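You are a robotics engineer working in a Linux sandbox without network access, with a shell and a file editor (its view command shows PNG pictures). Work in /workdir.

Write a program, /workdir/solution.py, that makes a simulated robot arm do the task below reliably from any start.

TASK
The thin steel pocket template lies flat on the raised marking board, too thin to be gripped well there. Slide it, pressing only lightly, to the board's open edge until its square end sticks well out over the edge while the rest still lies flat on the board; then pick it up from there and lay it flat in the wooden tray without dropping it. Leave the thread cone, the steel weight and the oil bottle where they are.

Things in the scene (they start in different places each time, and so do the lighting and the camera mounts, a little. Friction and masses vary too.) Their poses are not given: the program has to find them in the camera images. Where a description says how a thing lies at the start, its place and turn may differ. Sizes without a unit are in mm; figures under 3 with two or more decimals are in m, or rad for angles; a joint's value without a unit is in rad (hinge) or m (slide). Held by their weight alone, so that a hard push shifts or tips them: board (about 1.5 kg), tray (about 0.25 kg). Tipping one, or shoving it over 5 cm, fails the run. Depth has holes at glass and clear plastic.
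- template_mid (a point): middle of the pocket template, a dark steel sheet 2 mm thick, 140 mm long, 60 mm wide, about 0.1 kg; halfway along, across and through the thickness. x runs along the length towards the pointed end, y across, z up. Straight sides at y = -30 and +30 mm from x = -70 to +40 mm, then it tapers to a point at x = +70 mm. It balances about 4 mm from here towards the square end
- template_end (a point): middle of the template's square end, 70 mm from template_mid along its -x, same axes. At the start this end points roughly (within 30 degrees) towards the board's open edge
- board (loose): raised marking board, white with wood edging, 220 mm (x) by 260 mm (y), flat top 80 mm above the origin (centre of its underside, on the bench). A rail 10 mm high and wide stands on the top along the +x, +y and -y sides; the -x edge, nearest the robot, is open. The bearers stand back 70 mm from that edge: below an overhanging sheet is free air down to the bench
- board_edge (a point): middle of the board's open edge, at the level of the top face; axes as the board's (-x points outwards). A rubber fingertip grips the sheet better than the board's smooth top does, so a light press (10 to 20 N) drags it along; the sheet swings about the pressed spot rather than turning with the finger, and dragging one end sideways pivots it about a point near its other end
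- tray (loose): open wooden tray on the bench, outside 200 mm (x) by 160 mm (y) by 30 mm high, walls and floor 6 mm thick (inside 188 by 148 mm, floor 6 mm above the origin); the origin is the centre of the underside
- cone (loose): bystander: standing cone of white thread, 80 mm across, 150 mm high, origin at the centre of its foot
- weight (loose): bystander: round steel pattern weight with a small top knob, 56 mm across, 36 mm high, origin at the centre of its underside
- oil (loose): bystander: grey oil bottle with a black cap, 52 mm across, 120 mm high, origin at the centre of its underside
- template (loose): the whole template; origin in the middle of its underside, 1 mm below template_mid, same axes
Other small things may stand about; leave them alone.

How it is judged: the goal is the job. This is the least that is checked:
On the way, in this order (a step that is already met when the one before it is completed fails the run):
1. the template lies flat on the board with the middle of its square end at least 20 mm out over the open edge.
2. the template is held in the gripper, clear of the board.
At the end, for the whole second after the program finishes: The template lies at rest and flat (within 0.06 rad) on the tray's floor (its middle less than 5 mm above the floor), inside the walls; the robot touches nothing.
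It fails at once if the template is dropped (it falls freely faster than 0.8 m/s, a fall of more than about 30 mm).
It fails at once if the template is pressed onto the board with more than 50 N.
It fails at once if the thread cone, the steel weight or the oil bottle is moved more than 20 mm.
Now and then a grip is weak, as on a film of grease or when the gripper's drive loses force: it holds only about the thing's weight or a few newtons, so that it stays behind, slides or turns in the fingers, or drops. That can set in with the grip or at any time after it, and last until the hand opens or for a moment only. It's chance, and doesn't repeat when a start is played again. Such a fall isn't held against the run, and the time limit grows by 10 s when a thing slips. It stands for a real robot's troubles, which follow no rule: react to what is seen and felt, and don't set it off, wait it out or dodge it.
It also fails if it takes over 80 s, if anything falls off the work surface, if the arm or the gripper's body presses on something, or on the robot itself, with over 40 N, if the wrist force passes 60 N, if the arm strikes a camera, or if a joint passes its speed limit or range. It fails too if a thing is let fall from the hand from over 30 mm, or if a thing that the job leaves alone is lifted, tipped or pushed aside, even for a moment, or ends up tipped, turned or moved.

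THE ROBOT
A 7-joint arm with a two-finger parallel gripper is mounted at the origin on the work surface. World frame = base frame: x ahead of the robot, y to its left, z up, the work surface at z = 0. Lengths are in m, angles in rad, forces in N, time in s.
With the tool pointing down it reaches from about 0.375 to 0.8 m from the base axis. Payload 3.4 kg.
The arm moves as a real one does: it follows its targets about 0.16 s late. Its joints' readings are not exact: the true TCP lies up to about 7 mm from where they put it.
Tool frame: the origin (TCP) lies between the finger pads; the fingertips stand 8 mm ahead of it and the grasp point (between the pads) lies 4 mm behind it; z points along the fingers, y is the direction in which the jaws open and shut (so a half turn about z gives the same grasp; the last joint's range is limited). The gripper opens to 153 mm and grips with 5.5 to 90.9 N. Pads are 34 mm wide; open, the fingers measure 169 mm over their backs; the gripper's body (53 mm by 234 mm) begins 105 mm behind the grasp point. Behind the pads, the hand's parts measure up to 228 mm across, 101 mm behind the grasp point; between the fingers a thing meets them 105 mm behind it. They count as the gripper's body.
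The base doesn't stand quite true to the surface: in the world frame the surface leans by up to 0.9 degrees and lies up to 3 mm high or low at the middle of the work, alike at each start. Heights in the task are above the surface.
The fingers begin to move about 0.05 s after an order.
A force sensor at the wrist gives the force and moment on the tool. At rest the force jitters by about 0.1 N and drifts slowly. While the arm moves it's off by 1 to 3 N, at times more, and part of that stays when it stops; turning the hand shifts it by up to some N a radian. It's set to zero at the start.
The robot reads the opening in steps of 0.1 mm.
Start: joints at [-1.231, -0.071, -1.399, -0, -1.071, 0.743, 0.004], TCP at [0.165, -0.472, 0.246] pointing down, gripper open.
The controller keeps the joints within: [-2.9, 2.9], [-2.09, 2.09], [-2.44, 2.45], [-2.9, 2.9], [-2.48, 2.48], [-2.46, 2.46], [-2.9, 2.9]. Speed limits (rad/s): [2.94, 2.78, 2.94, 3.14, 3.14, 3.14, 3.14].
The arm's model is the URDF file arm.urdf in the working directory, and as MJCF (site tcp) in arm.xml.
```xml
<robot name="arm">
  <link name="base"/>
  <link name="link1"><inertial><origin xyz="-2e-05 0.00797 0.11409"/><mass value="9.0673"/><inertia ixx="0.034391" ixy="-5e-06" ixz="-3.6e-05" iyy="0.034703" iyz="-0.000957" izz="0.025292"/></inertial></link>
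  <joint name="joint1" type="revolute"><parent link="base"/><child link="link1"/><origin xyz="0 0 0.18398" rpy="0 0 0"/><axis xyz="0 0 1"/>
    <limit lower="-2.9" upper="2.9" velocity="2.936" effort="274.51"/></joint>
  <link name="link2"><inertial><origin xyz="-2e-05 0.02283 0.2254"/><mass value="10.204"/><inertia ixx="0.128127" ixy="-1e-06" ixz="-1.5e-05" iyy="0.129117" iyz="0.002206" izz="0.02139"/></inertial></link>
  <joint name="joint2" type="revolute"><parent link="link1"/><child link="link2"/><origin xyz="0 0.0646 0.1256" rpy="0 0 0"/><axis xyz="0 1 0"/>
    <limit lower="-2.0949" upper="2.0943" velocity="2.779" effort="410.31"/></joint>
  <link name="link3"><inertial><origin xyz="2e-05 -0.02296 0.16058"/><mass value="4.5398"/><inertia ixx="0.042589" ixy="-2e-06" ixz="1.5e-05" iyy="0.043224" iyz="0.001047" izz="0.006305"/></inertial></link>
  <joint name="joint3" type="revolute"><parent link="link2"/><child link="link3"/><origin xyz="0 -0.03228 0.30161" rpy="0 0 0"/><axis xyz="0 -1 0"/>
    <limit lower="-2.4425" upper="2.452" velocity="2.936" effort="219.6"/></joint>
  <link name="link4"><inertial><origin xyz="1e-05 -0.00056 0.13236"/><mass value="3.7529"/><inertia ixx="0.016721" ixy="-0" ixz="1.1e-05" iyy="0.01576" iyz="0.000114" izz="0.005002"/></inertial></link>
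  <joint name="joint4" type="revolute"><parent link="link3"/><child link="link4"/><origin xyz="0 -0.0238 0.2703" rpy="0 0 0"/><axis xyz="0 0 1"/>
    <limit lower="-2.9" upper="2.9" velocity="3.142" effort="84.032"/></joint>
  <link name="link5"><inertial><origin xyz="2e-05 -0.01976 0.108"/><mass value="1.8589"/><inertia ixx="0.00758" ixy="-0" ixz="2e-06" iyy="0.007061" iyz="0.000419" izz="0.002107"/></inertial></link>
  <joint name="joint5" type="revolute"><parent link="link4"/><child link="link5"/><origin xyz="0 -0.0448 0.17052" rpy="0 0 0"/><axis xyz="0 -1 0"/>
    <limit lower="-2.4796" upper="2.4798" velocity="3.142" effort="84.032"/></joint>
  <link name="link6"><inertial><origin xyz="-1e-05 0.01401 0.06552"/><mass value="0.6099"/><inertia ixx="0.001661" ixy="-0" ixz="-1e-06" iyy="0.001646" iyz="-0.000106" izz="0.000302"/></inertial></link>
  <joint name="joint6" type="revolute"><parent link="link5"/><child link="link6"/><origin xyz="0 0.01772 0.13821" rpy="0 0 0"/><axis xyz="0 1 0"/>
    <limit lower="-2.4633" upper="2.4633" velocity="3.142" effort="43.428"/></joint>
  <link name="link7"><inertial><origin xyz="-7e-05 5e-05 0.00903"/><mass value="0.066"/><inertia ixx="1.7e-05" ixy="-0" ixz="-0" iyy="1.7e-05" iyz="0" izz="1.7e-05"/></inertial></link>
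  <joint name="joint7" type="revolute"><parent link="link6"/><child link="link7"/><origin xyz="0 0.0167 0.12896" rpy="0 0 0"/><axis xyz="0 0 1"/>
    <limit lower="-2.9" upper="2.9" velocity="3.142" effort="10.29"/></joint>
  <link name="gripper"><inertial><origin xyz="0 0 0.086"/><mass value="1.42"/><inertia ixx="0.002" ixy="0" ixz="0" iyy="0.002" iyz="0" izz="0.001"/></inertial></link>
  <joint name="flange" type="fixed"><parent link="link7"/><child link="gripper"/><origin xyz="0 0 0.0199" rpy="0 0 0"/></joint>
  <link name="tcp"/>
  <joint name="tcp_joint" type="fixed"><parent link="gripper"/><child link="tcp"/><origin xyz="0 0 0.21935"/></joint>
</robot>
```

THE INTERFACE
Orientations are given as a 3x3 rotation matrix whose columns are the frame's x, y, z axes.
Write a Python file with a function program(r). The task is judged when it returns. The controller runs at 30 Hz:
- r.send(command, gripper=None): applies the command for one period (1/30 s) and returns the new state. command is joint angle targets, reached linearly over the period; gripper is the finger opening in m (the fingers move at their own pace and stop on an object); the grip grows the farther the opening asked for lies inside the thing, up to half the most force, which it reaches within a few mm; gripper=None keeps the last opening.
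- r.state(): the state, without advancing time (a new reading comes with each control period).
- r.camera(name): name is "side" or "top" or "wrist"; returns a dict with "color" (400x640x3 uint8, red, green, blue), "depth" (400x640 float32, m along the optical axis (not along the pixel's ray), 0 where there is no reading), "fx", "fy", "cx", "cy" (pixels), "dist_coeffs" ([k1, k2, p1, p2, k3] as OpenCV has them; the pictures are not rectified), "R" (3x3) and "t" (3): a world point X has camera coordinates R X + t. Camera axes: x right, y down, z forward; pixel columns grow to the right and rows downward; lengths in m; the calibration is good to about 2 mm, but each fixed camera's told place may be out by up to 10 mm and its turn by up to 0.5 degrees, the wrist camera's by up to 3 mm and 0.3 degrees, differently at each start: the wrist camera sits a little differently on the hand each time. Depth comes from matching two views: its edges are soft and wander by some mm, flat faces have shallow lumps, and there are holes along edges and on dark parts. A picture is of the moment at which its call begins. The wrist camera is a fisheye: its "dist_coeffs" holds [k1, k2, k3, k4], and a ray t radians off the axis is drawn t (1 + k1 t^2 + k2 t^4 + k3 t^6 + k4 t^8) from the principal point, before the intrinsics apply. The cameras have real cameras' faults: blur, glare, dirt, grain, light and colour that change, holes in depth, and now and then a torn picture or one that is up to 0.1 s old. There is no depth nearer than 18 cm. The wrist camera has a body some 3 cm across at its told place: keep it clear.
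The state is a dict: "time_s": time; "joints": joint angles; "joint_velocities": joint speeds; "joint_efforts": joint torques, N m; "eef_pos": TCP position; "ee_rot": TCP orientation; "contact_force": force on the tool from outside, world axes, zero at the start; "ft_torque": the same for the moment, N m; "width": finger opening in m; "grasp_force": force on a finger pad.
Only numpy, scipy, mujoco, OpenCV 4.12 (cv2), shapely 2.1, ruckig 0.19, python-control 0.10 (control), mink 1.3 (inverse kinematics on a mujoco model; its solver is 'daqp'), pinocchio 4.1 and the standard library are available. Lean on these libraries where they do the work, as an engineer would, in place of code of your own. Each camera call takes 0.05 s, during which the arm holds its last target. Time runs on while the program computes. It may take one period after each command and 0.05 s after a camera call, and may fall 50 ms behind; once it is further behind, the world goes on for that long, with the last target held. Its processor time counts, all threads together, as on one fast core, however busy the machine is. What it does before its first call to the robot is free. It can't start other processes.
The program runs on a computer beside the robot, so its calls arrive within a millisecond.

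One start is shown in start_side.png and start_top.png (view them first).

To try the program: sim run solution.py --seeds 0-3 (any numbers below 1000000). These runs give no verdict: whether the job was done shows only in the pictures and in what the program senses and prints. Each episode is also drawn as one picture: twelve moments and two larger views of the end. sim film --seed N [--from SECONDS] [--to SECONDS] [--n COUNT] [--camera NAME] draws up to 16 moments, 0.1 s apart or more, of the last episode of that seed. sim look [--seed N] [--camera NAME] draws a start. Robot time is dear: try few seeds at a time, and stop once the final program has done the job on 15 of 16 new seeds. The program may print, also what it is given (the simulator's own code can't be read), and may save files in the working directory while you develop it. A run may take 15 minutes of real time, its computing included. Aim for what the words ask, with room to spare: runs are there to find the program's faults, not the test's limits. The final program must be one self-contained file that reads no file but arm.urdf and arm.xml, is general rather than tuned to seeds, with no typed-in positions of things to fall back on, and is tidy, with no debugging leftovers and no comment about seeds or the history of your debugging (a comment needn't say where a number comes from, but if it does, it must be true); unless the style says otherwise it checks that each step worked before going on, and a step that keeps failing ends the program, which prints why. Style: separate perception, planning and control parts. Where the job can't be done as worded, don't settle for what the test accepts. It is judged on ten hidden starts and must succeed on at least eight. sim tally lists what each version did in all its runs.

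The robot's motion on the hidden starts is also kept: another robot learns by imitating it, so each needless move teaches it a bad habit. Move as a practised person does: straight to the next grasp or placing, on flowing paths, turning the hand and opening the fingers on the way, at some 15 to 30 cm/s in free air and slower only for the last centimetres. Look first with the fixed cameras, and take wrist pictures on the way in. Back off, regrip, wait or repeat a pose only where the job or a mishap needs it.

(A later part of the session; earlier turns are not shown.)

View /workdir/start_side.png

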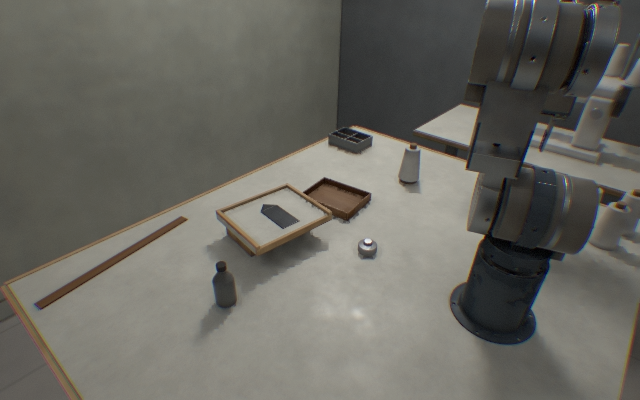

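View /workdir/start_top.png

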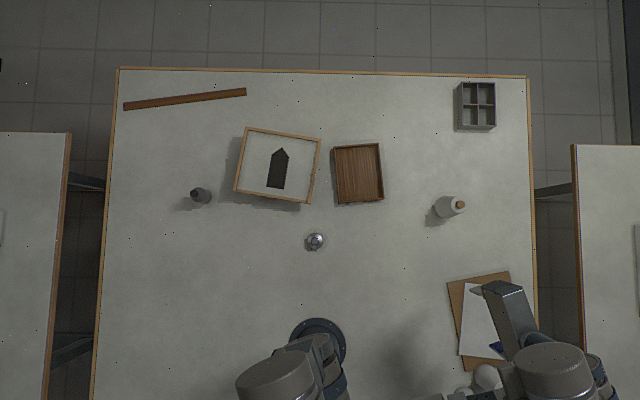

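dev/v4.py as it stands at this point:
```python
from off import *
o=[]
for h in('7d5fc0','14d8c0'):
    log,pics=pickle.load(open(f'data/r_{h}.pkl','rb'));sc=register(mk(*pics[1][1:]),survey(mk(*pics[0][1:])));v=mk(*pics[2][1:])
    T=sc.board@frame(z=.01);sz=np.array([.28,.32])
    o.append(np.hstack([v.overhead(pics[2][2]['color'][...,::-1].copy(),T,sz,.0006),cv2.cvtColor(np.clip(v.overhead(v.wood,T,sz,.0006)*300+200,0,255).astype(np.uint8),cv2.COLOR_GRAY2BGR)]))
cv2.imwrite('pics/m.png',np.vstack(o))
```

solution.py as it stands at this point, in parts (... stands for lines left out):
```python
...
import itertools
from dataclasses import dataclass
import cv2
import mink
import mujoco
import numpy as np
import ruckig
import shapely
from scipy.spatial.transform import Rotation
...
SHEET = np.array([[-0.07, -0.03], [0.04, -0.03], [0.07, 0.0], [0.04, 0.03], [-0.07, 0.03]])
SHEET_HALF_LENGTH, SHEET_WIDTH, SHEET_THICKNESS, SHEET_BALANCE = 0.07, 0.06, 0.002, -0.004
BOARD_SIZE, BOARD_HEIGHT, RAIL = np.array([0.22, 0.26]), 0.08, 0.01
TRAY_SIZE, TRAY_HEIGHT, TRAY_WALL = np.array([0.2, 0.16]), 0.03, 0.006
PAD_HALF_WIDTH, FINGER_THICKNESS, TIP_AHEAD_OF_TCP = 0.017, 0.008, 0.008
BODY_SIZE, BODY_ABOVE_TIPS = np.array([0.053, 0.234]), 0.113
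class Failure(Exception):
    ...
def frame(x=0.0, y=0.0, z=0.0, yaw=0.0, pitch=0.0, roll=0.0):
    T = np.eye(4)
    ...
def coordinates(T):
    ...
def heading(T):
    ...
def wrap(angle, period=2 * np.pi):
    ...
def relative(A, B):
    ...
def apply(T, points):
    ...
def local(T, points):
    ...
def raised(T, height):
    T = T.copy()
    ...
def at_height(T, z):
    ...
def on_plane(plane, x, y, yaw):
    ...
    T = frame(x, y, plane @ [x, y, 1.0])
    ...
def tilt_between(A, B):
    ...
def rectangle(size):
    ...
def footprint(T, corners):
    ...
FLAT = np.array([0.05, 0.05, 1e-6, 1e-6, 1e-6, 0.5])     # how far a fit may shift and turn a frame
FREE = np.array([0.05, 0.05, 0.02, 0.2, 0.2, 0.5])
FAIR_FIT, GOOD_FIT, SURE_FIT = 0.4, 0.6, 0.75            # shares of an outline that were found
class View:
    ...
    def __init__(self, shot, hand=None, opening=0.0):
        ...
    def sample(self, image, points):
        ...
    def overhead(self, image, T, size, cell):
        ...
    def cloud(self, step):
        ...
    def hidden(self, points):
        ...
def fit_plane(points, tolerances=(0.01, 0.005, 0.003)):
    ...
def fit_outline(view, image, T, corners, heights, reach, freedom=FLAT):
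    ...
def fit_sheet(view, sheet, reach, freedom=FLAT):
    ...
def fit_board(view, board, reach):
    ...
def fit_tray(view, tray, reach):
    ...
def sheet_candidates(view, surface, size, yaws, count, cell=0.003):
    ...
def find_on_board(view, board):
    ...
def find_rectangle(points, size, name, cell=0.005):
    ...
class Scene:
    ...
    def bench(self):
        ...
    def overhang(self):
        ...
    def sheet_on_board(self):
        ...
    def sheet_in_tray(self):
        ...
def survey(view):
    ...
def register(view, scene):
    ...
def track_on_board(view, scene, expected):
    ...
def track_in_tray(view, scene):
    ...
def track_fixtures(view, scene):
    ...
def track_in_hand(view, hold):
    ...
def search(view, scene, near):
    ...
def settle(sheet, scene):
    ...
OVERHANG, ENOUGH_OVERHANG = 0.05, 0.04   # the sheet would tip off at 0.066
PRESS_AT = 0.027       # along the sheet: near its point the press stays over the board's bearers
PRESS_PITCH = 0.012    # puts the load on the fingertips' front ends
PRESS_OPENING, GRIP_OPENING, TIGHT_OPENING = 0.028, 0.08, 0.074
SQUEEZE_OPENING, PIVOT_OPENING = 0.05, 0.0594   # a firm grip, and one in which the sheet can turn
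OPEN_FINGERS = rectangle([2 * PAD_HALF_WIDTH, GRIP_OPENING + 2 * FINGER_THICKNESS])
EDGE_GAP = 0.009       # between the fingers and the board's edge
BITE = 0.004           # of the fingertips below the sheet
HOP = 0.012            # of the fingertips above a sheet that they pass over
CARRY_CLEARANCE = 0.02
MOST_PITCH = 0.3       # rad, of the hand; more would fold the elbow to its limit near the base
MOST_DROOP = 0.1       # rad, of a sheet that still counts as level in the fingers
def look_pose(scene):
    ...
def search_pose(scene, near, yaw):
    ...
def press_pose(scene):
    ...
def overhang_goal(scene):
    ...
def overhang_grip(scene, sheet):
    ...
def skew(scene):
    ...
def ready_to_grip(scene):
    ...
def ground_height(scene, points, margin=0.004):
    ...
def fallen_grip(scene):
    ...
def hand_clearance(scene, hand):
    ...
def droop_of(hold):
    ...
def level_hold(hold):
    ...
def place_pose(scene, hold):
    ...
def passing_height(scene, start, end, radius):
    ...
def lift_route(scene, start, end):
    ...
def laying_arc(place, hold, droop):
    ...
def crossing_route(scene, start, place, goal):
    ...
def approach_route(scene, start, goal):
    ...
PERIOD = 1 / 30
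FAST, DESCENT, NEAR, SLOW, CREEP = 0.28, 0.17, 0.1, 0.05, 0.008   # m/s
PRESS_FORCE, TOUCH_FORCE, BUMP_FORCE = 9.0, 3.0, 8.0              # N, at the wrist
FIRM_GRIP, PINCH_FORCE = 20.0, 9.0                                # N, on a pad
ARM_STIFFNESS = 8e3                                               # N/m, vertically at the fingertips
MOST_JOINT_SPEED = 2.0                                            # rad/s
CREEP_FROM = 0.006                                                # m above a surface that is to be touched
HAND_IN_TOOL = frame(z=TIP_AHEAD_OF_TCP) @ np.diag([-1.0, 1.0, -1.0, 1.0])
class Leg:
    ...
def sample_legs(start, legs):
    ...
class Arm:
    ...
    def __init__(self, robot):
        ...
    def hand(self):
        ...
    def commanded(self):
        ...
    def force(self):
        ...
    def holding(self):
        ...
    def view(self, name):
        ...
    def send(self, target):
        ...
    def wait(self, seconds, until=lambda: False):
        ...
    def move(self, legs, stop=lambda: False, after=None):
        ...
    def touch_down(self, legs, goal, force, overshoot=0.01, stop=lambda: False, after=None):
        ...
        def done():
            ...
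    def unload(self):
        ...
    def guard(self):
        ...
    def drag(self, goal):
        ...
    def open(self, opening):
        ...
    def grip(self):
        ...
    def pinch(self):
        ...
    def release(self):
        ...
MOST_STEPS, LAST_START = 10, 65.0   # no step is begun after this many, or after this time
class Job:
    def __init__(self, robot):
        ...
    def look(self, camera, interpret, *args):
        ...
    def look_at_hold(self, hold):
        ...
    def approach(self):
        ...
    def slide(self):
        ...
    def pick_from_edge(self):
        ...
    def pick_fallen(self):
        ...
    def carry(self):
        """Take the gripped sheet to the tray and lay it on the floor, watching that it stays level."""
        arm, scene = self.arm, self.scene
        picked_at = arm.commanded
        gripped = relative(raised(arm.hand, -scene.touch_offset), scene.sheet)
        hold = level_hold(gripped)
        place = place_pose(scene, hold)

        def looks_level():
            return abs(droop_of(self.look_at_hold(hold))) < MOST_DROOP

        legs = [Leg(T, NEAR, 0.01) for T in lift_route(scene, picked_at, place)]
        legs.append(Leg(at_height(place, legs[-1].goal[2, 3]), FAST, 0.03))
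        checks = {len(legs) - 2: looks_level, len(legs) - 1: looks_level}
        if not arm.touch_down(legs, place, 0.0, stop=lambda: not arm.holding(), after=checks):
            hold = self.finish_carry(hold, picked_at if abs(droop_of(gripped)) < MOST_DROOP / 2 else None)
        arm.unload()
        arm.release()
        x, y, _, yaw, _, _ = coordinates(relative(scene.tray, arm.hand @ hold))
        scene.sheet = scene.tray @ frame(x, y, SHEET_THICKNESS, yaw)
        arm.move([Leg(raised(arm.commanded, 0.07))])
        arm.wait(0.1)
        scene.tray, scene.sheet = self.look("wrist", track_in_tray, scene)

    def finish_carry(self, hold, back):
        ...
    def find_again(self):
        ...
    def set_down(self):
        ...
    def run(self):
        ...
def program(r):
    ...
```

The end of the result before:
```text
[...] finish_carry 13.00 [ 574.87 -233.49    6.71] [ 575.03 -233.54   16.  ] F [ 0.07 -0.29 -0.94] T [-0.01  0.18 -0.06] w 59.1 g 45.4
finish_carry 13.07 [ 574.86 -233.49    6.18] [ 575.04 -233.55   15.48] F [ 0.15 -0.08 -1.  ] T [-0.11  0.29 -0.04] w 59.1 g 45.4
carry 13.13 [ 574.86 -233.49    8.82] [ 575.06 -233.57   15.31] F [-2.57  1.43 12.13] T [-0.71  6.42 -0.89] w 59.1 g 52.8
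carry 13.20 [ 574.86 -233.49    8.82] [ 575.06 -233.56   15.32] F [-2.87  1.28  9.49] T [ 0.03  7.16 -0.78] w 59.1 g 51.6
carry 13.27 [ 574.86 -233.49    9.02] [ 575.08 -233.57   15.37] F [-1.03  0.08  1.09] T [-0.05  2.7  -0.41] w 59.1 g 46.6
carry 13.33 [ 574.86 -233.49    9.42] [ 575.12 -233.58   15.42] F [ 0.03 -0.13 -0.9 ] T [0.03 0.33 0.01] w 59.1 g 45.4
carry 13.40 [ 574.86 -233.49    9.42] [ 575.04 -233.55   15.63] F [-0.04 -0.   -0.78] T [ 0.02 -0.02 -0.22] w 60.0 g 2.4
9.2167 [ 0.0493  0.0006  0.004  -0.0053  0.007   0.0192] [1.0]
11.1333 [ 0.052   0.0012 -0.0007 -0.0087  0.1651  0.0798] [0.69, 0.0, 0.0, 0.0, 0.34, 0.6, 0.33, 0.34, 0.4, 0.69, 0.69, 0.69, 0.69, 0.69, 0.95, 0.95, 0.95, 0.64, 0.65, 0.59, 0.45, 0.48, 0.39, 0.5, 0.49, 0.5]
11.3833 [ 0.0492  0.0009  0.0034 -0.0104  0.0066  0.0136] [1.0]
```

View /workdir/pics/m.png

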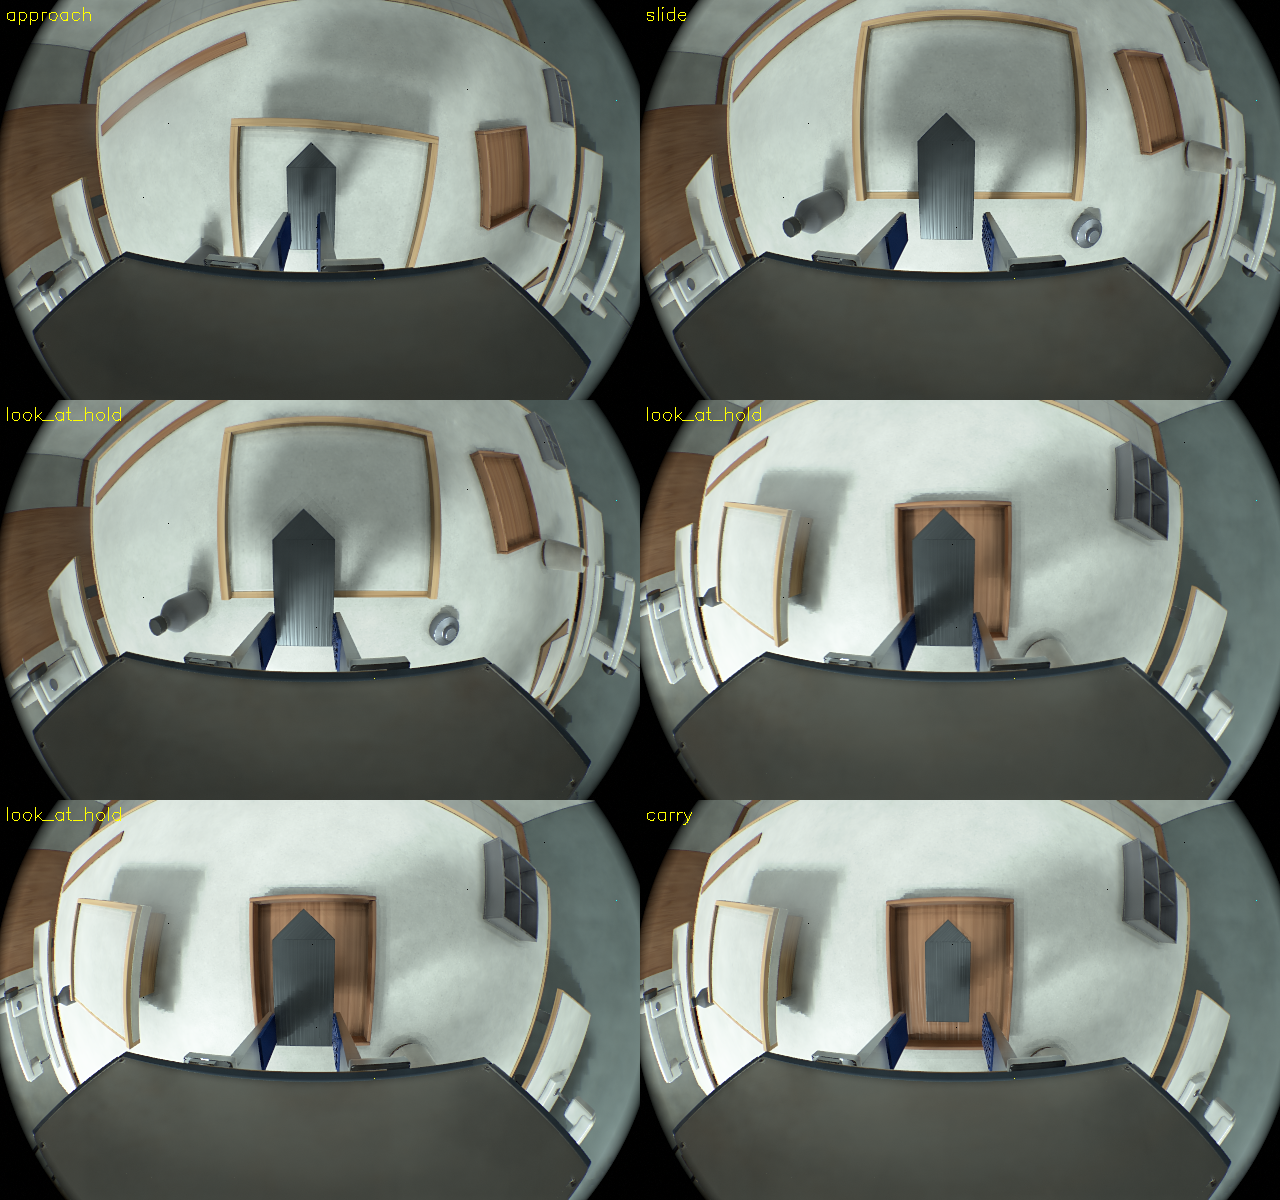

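```bash
cd /workdir; python - <<'E'
exec(open('dev/ed.py').read())
rep('''        def looks_level():
            return abs(droop_of(self.look_at_hold(hold))) < MOST_DROOP
''','''        def level_within(angle):
            return lambda: abs(droop_of(self.look_at_hold(hold))) < angle
''')
rep("checks = {len(legs) - 2: looks_level, len(legs) - 1: looks_level}","checks = {len(legs) - 2: level_within(MOST_DROOP), len(legs) - 1: level_within(BLURRED_DROOP)}")
rep("in the fingers\n\n","in the fingers\nBLURRED_DROOP = 0.25   # the same for a picture taken at speed\n\n")
save()
E
sim run solution.py --seeds 100-107
```

```text
seed 100: ran (15.33 s, 0.07 s of it while the program computed)
  peaks (forces smoothed over 0.04 s; joint_speed as a share of its limit): {'wrist_N': 12.75, 'joint_speed': 0.24}
  printed:
    The square end is 48 mm out over the edge, 0.01 rad askew.
    The template lies flat in the tray.
seed 101: ran (13.73 s, 0.07 s of it while the program computed)
  peaks (forces smoothed over 0.04 s; joint_speed as a share of its limit): {'wrist_N': 13.52, 'joint_speed': 0.21}
  printed:
    The square end is 48 mm out over the edge, 0.01 rad askew.
    The template lies flat in the tray.
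seed 102: ran (14.29 s, 0.06 s of it while the program computed)
  peaks (forces smoothed over 0.04 s; joint_speed as a share of its limit): {'wrist_N': 15.08, 'joint_speed': 0.24}
  printed:
    The square end is 48 mm out over the edge, 0.01 rad askew.
    The template lies flat in the tray.
seed 103: ran (13.72 s, 0.06 s of it while the program computed)
  peaks (forces smoothed over 0.04 s; joint_speed as a share of its limit): {'wrist_N': 14.44, 'joint_speed': 0.2}
  printed:
    The square end is 48 mm out over the edge, 0.01 rad askew.
    The template lies flat in the tray.
seed 104: ran (15.34 s, 0.19 s of it while the program computed)
  peaks (forces smoothed over 0.04 s; joint_speed as a share of its limit): {'wrist_N': 12.26, 'joint_speed': 0.23}
  printed:
    The square end is 49 mm out over the edge, 0.01 rad askew.
    Looking again, as the template slipped out of the fingers.
    The template lies flat in the tray.
seed 105: ran (18.06 s, 0.12 s of it while the program computed)
  peaks (forces smoothed over 0.04 s; joint_speed as a share of its limit): {'wrist_N': 12.96, 'joint_speed': 0.24}
  printed:
    The square end is 49 mm out over the edge, 0.01 rad askew.
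    Looking again, as the template slipped out of the fingers.
    The template lies flat in the tray.
seed 106: ran (14.06 s, 0.06 s of it while the program computed)
  peaks (forces smoothed over 0.04 s; joint_speed as a share of its limit): {'wrist_N': 13.42, 'joint_speed': 0.21}
  printed:
    The square end is 49 mm out over the edge, 0.00 rad askew.
    The template lies flat in the tray.
seed 107: ran (14.59 s, 0.06 s of it while the program computed)
  peaks (forces smoothed over 0.04 s; joint_speed as a share of its limit): {'wrist_N': 11.9, 'joint_speed': 0.22}
  printed:
    The square end is 49 mm out over the edge, 0.01 rad askew.
    The template lies flat in the tray.
seed 100 drawn, picture: /workdir/pics/film_33_100.png
seed 101 drawn, picture: /workdir/pics/film_33_101.png
seed 102 drawn, picture: /workdir/pics/film_33_102.png
seed 103 drawn, picture: /workdir/pics/film_33_103.png
seed 104 drawn, picture: /workdir/pics/film_33_104.png
seed 105 drawn, picture: /workdir/pics/film_33_105.png
seed 106 drawn, picture: /workdir/pics/film_33_106.png
seed 107 drawn, picture: /workdir/pics/film_33_107.png
8 run
```

View /workdir/pics/film_33_104.png

View /workdir/pics/film_33_105.png

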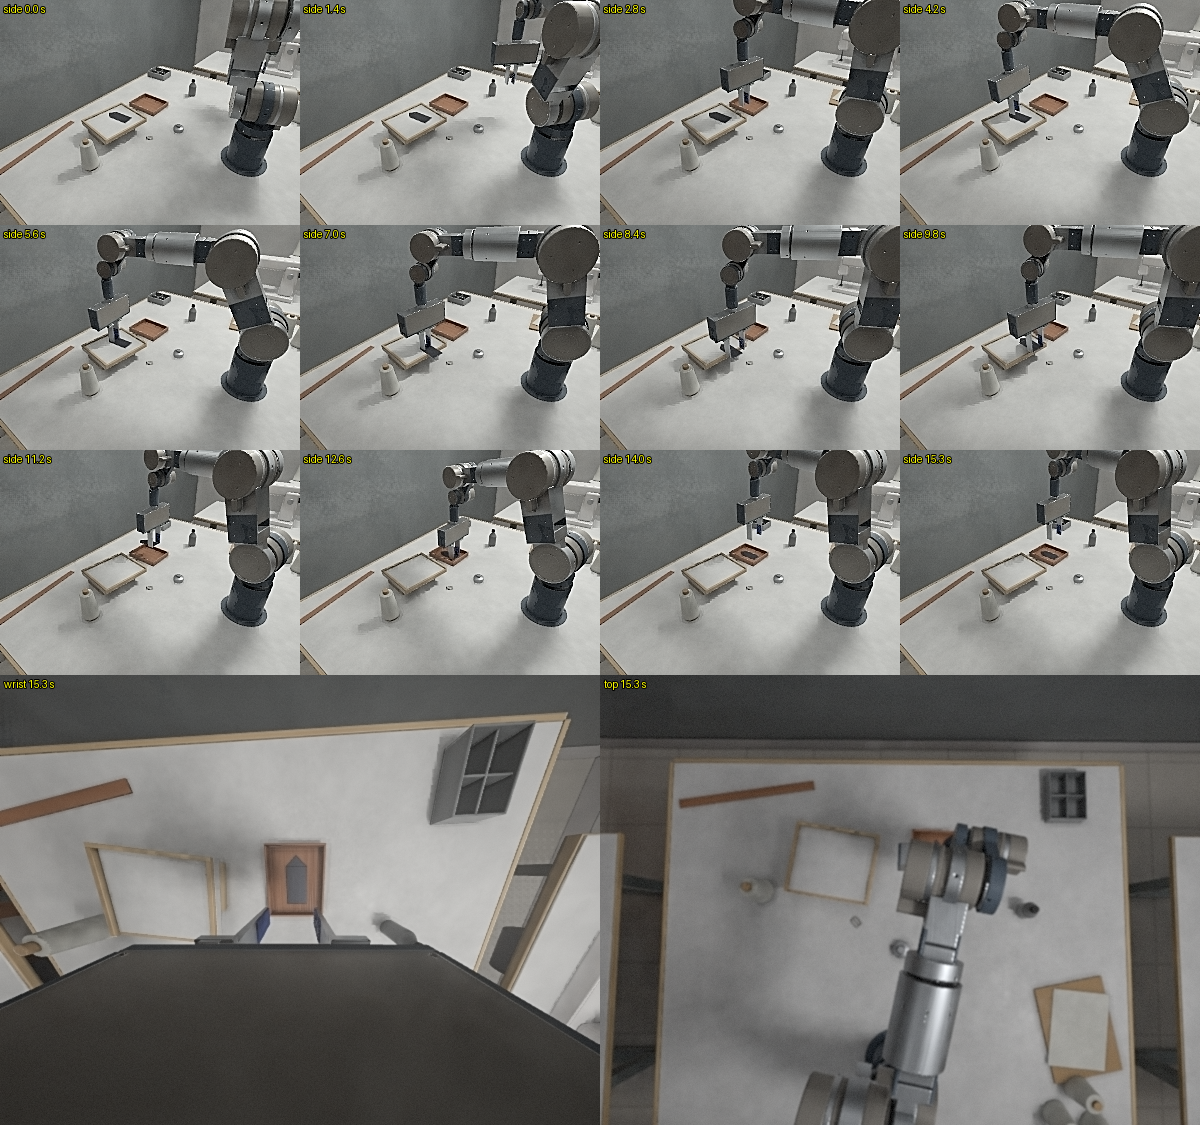

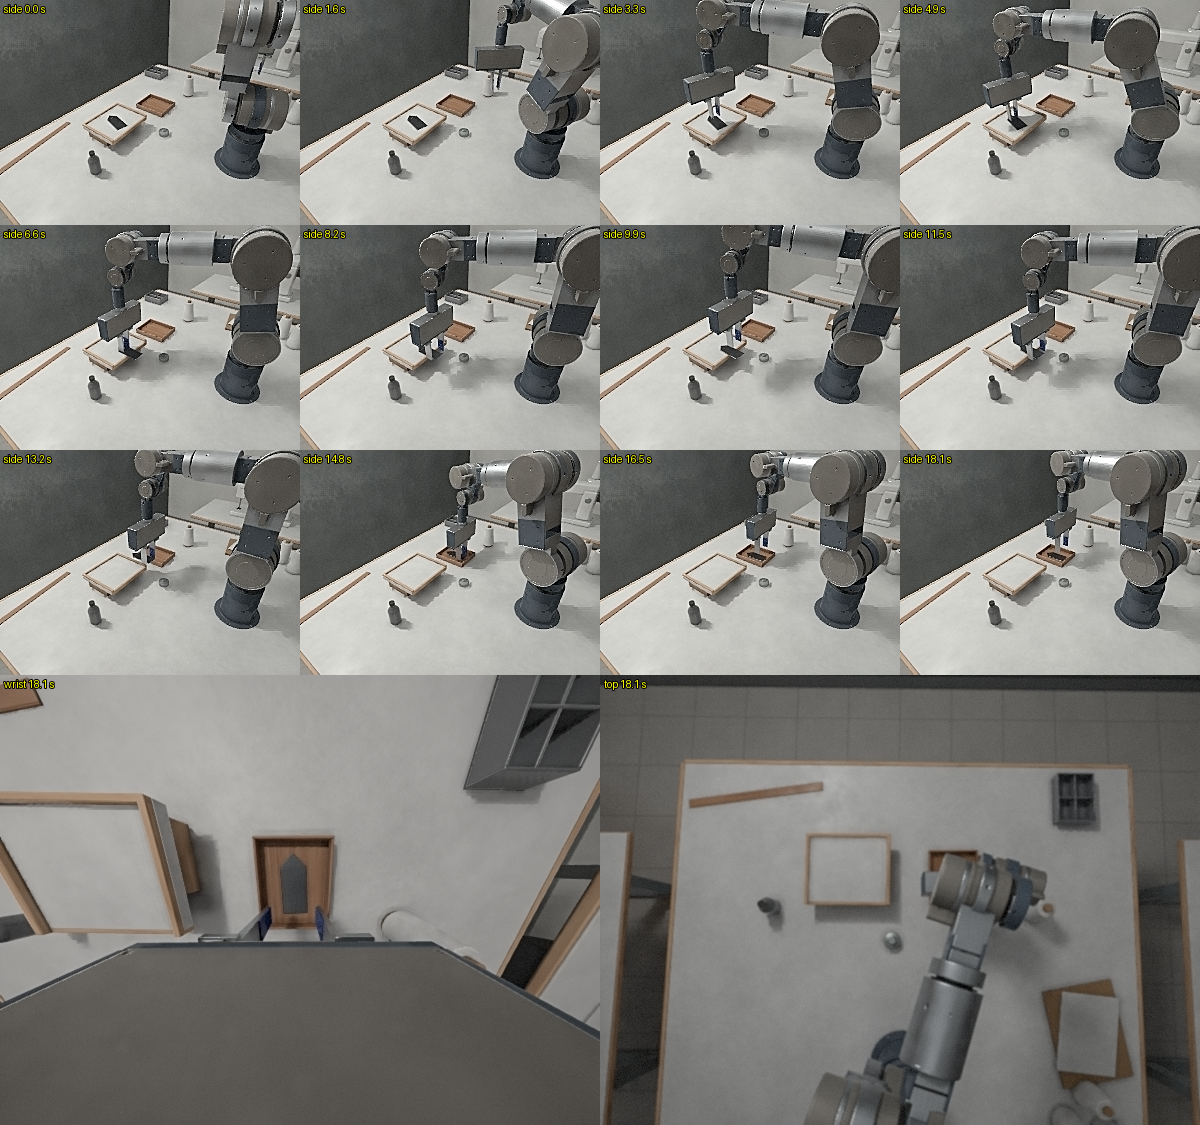

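```bash
cd /workdir; sim run solution.py --seeds 108-115
```

```text
seed 108: ran (15.13 s, 0.07 s of it while the program computed)
  peaks (forces smoothed over 0.04 s; joint_speed as a share of its limit): {'wrist_N': 13.22, 'joint_speed': 0.23}
  printed:
    The square end is 48 mm out over the edge, 0.01 rad askew.
    The template lies flat in the tray.
seed 109: ran (16.94 s, 0.24 s of it while the program computed)
  peaks (forces smoothed over 0.04 s; joint_speed as a share of its limit): {'wrist_N': 13.7, 'joint_speed': 0.2}
  printed:
    The square end is 48 mm out over the edge, 0.01 rad askew.
    Looking again, as the template slipped out of the fingers.
    The template lies flat in the tray.
seed 110: ran (13.87 s, 0.07 s of it while the program computed)
  peaks (forces smoothed over 0.04 s; joint_speed as a share of its limit): {'wrist_N': 13.49, 'joint_speed': 0.2}
  printed:
    The square end is 49 mm out over the edge, 0.01 rad askew.
    The template lies flat in the tray.
seed 111: ran (14.18 s, 0.05 s of it while the program computed)
  peaks (forces smoothed over 0.04 s; joint_speed as a share of its limit): {'wrist_N': 13.39, 'joint_speed': 0.23}
  printed:
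    The square end is 49 mm out over the edge, 0.00 rad askew.
    The template lies flat in the tray.
seed 112: ran (14.97 s)
  peaks (forces smoothed over 0.04 s; joint_speed as a share of its limit): {'wrist_N': 14.17, 'joint_speed': 0.23}
  printed:
    The square end is 47 mm out over the edge, 0.00 rad askew.
    The template lies flat in the tray.
seed 113: ran (15.18 s, 0.05 s of it while the program computed)
  peaks (forces smoothed over 0.04 s; joint_speed as a share of its limit): {'wrist_N': 13.22, 'joint_speed': 0.23}
  printed:
    The square end is 49 mm out over the edge, 0.01 rad askew.
    The template lies flat in the tray.
seed 114: ran (13.72 s, 0.05 s of it while the program computed)
  peaks (forces smoothed over 0.04 s; joint_speed as a share of its limit): {'wrist_N': 12.12, 'joint_speed': 0.19}
  printed:
    The square end is 48 mm out over the edge, 0.01 rad askew.
    The template lies flat in the tray.
seed 115: ran (13.92 s, 0.06 s of it while the program computed)
  peaks (forces smoothed over 0.04 s; joint_speed as a share of its limit): {'wrist_N': 14.03, 'joint_speed': 0.21}
  printed:
    The square end is 48 mm out over the edge, 0.01 rad askew.
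    The template lies flat in the tray.
seed 108 drawn, picture: /workdir/pics/film_41_108.png
seed 109 drawn, picture: /workdir/pics/film_41_109.png
seed 110 drawn, picture: /workdir/pics/film_41_110.png
seed 111 drawn, picture: /workdir/pics/film_41_111.png
seed 112 drawn, picture: /workdir/pics/film_41_112.png
seed 113 drawn, picture: /workdir/pics/film_41_113.png
seed 114 drawn, picture: /workdir/pics/film_41_114.png
seed 115 drawn, picture: /workdir/pics/film_41_115.png
8 run
```

```bash
cd /workdir; python - <<'E'
import cv2,numpy as np,glob
o=[]
for s in range(100,116):
    im=cv2.imread(glob.glob(f'pics/film_*_{s}.png')[0])
    a=im[450:675,900:1200][40:200,40:260];b=im[0:225,0:300][40:200,40:260];w=im[800:960,220:380]
    o.append(cv2.putText(np.hstack([b,a,w]),str(s),(3,14),0,.5,(0,255,255)))
cv2.imwrite('pics/m.png',np.vstack([np.hstack(o[i:i+2]) for i in range(0,16,2)]))
E
sim film --seed 104 --from 11.8 --to 13.3 --n 12 --camera wrist; sim tally solution.py; grep -n -i "seed\|debug" solution.py; awk 'length>120' solution.py
```

View /workdir/pics/m.png

```text
picture: /workdir/pics/part_0_104.png
version 1, dev/grab.py: 10 runs, on seeds 0-9; peak wrist force 0 N, highest fall 0 mm, largest shift of a thing to be left alone 0 mm
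version 2, e1.py: 1 runs, on seeds 6; peak wrist force 17 N, highest fall 0 mm, largest shift of a thing to be left alone 0 mm
version 3, dev/logged.py: 1 runs, on seeds 6; peak wrist force 15 N, highest fall 1 mm, largest shift of a thing to be left alone 0 mm
version 4, dev/logged.py: 6 runs, on seeds 0-5; peak wrist force 15 N, highest fall 1 mm, largest shift of a thing to be left alone 0 mm
version 5, dev/logged.py: 1 runs, on seeds 4; peak wrist force 30 N, highest fall 0 mm, largest shift of a thing to be left alone 0 mm
version 6, dev/logged.py: 1 runs, on seeds 4; peak wrist force 15 N, highest fall 4 mm, largest shift of a thing to be left alone 0 mm
version 7, dev/logged.py: 1 runs, on seeds 2; peak wrist force 13 N, highest fall 0 mm, largest shift of a thing to be left alone 0 mm
version 8, dev/logged.py: 1 runs, on seeds 9; peak wrist force 17 N, highest fall 0 mm, largest shift of a thing to be left alone 0 mm
version 9, dev/logged.py: 3 runs, on seeds 10-12; peak wrist force 16 N, highest fall 1 mm, largest shift of a thing to be left alone 0 mm
version 10, solution.py as it stands: 16 runs, on seeds 100-115; peak wrist force 15 N, highest fall 2 mm, largest shift of a thing to be left alone 0 mm
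```

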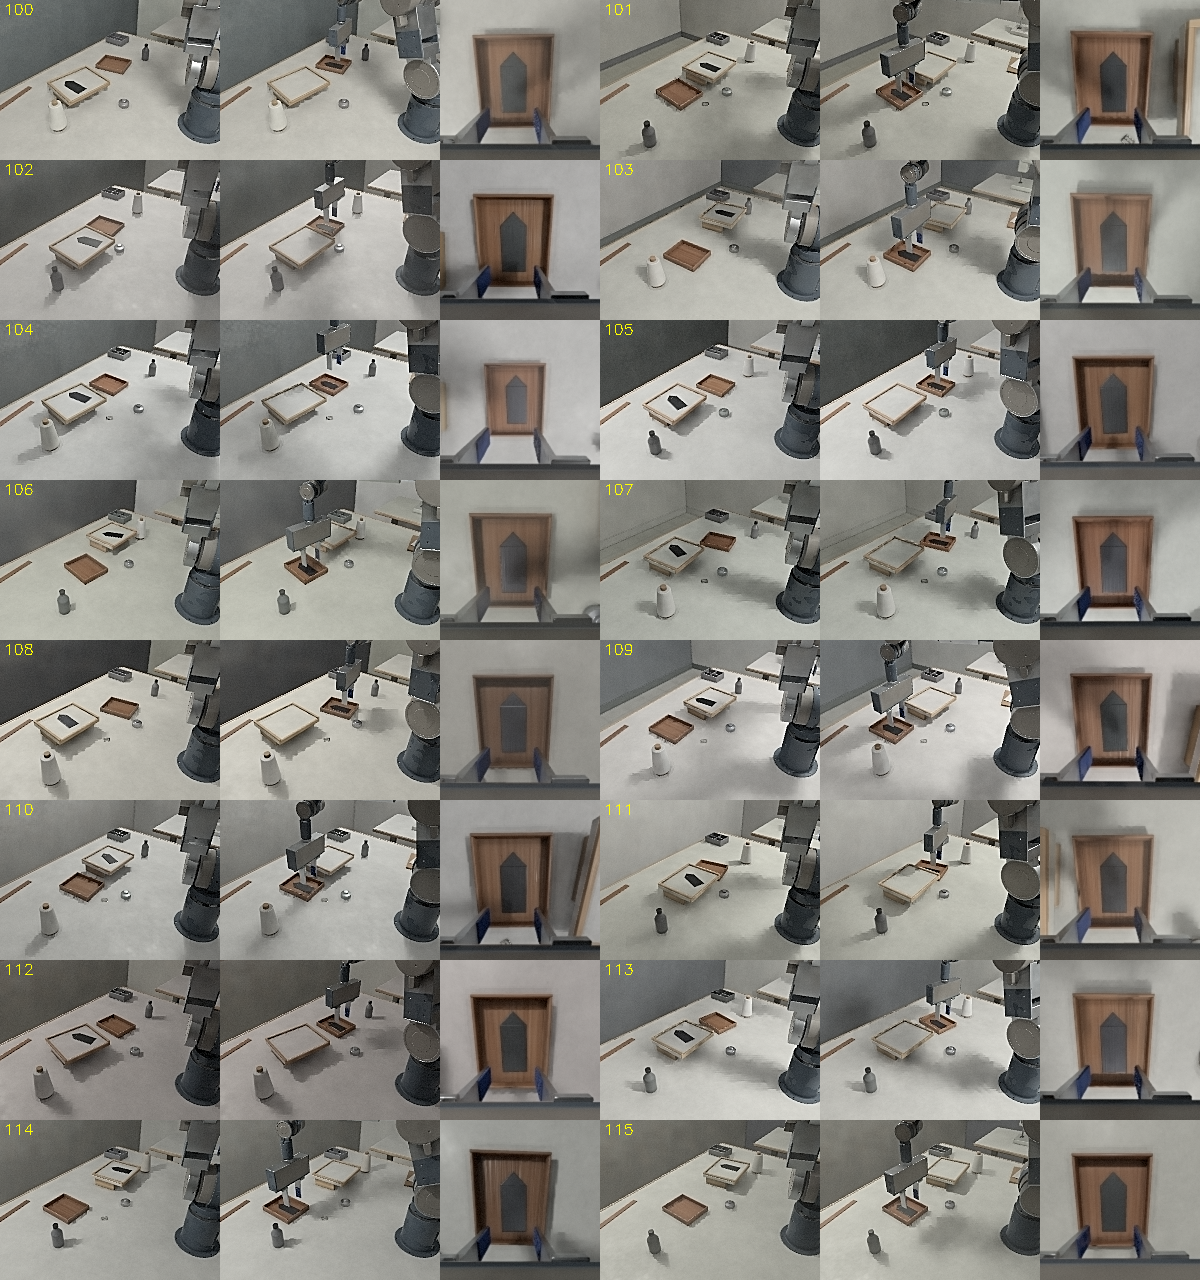

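View /workdir/pics/part_0_104.png

View /workdir/pics/film_41_109.png

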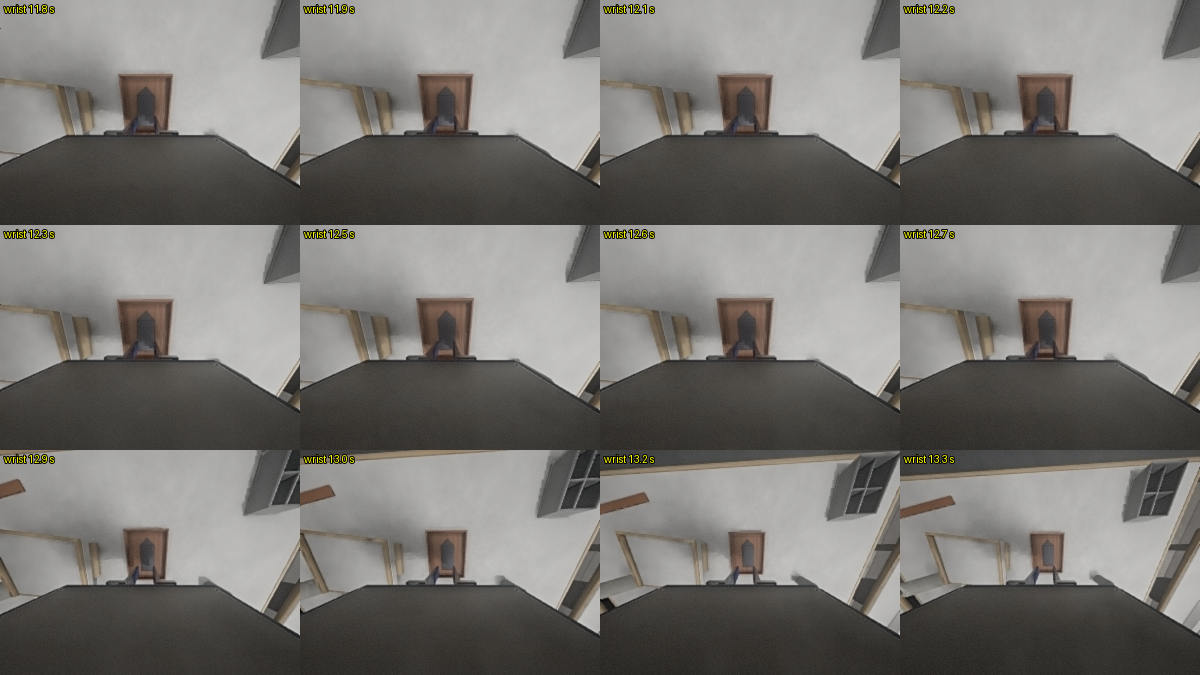

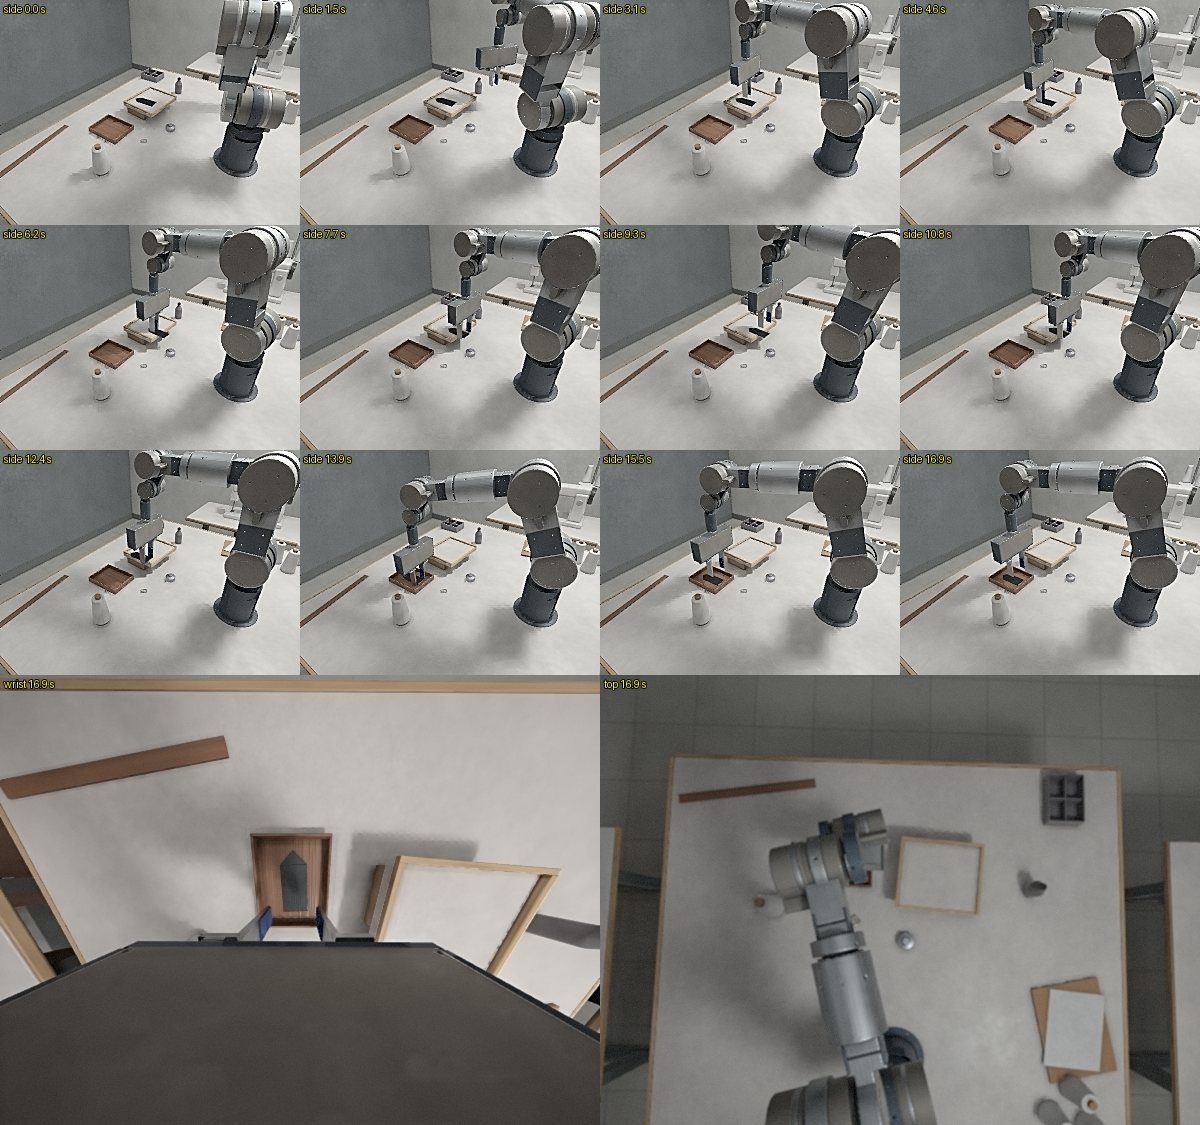

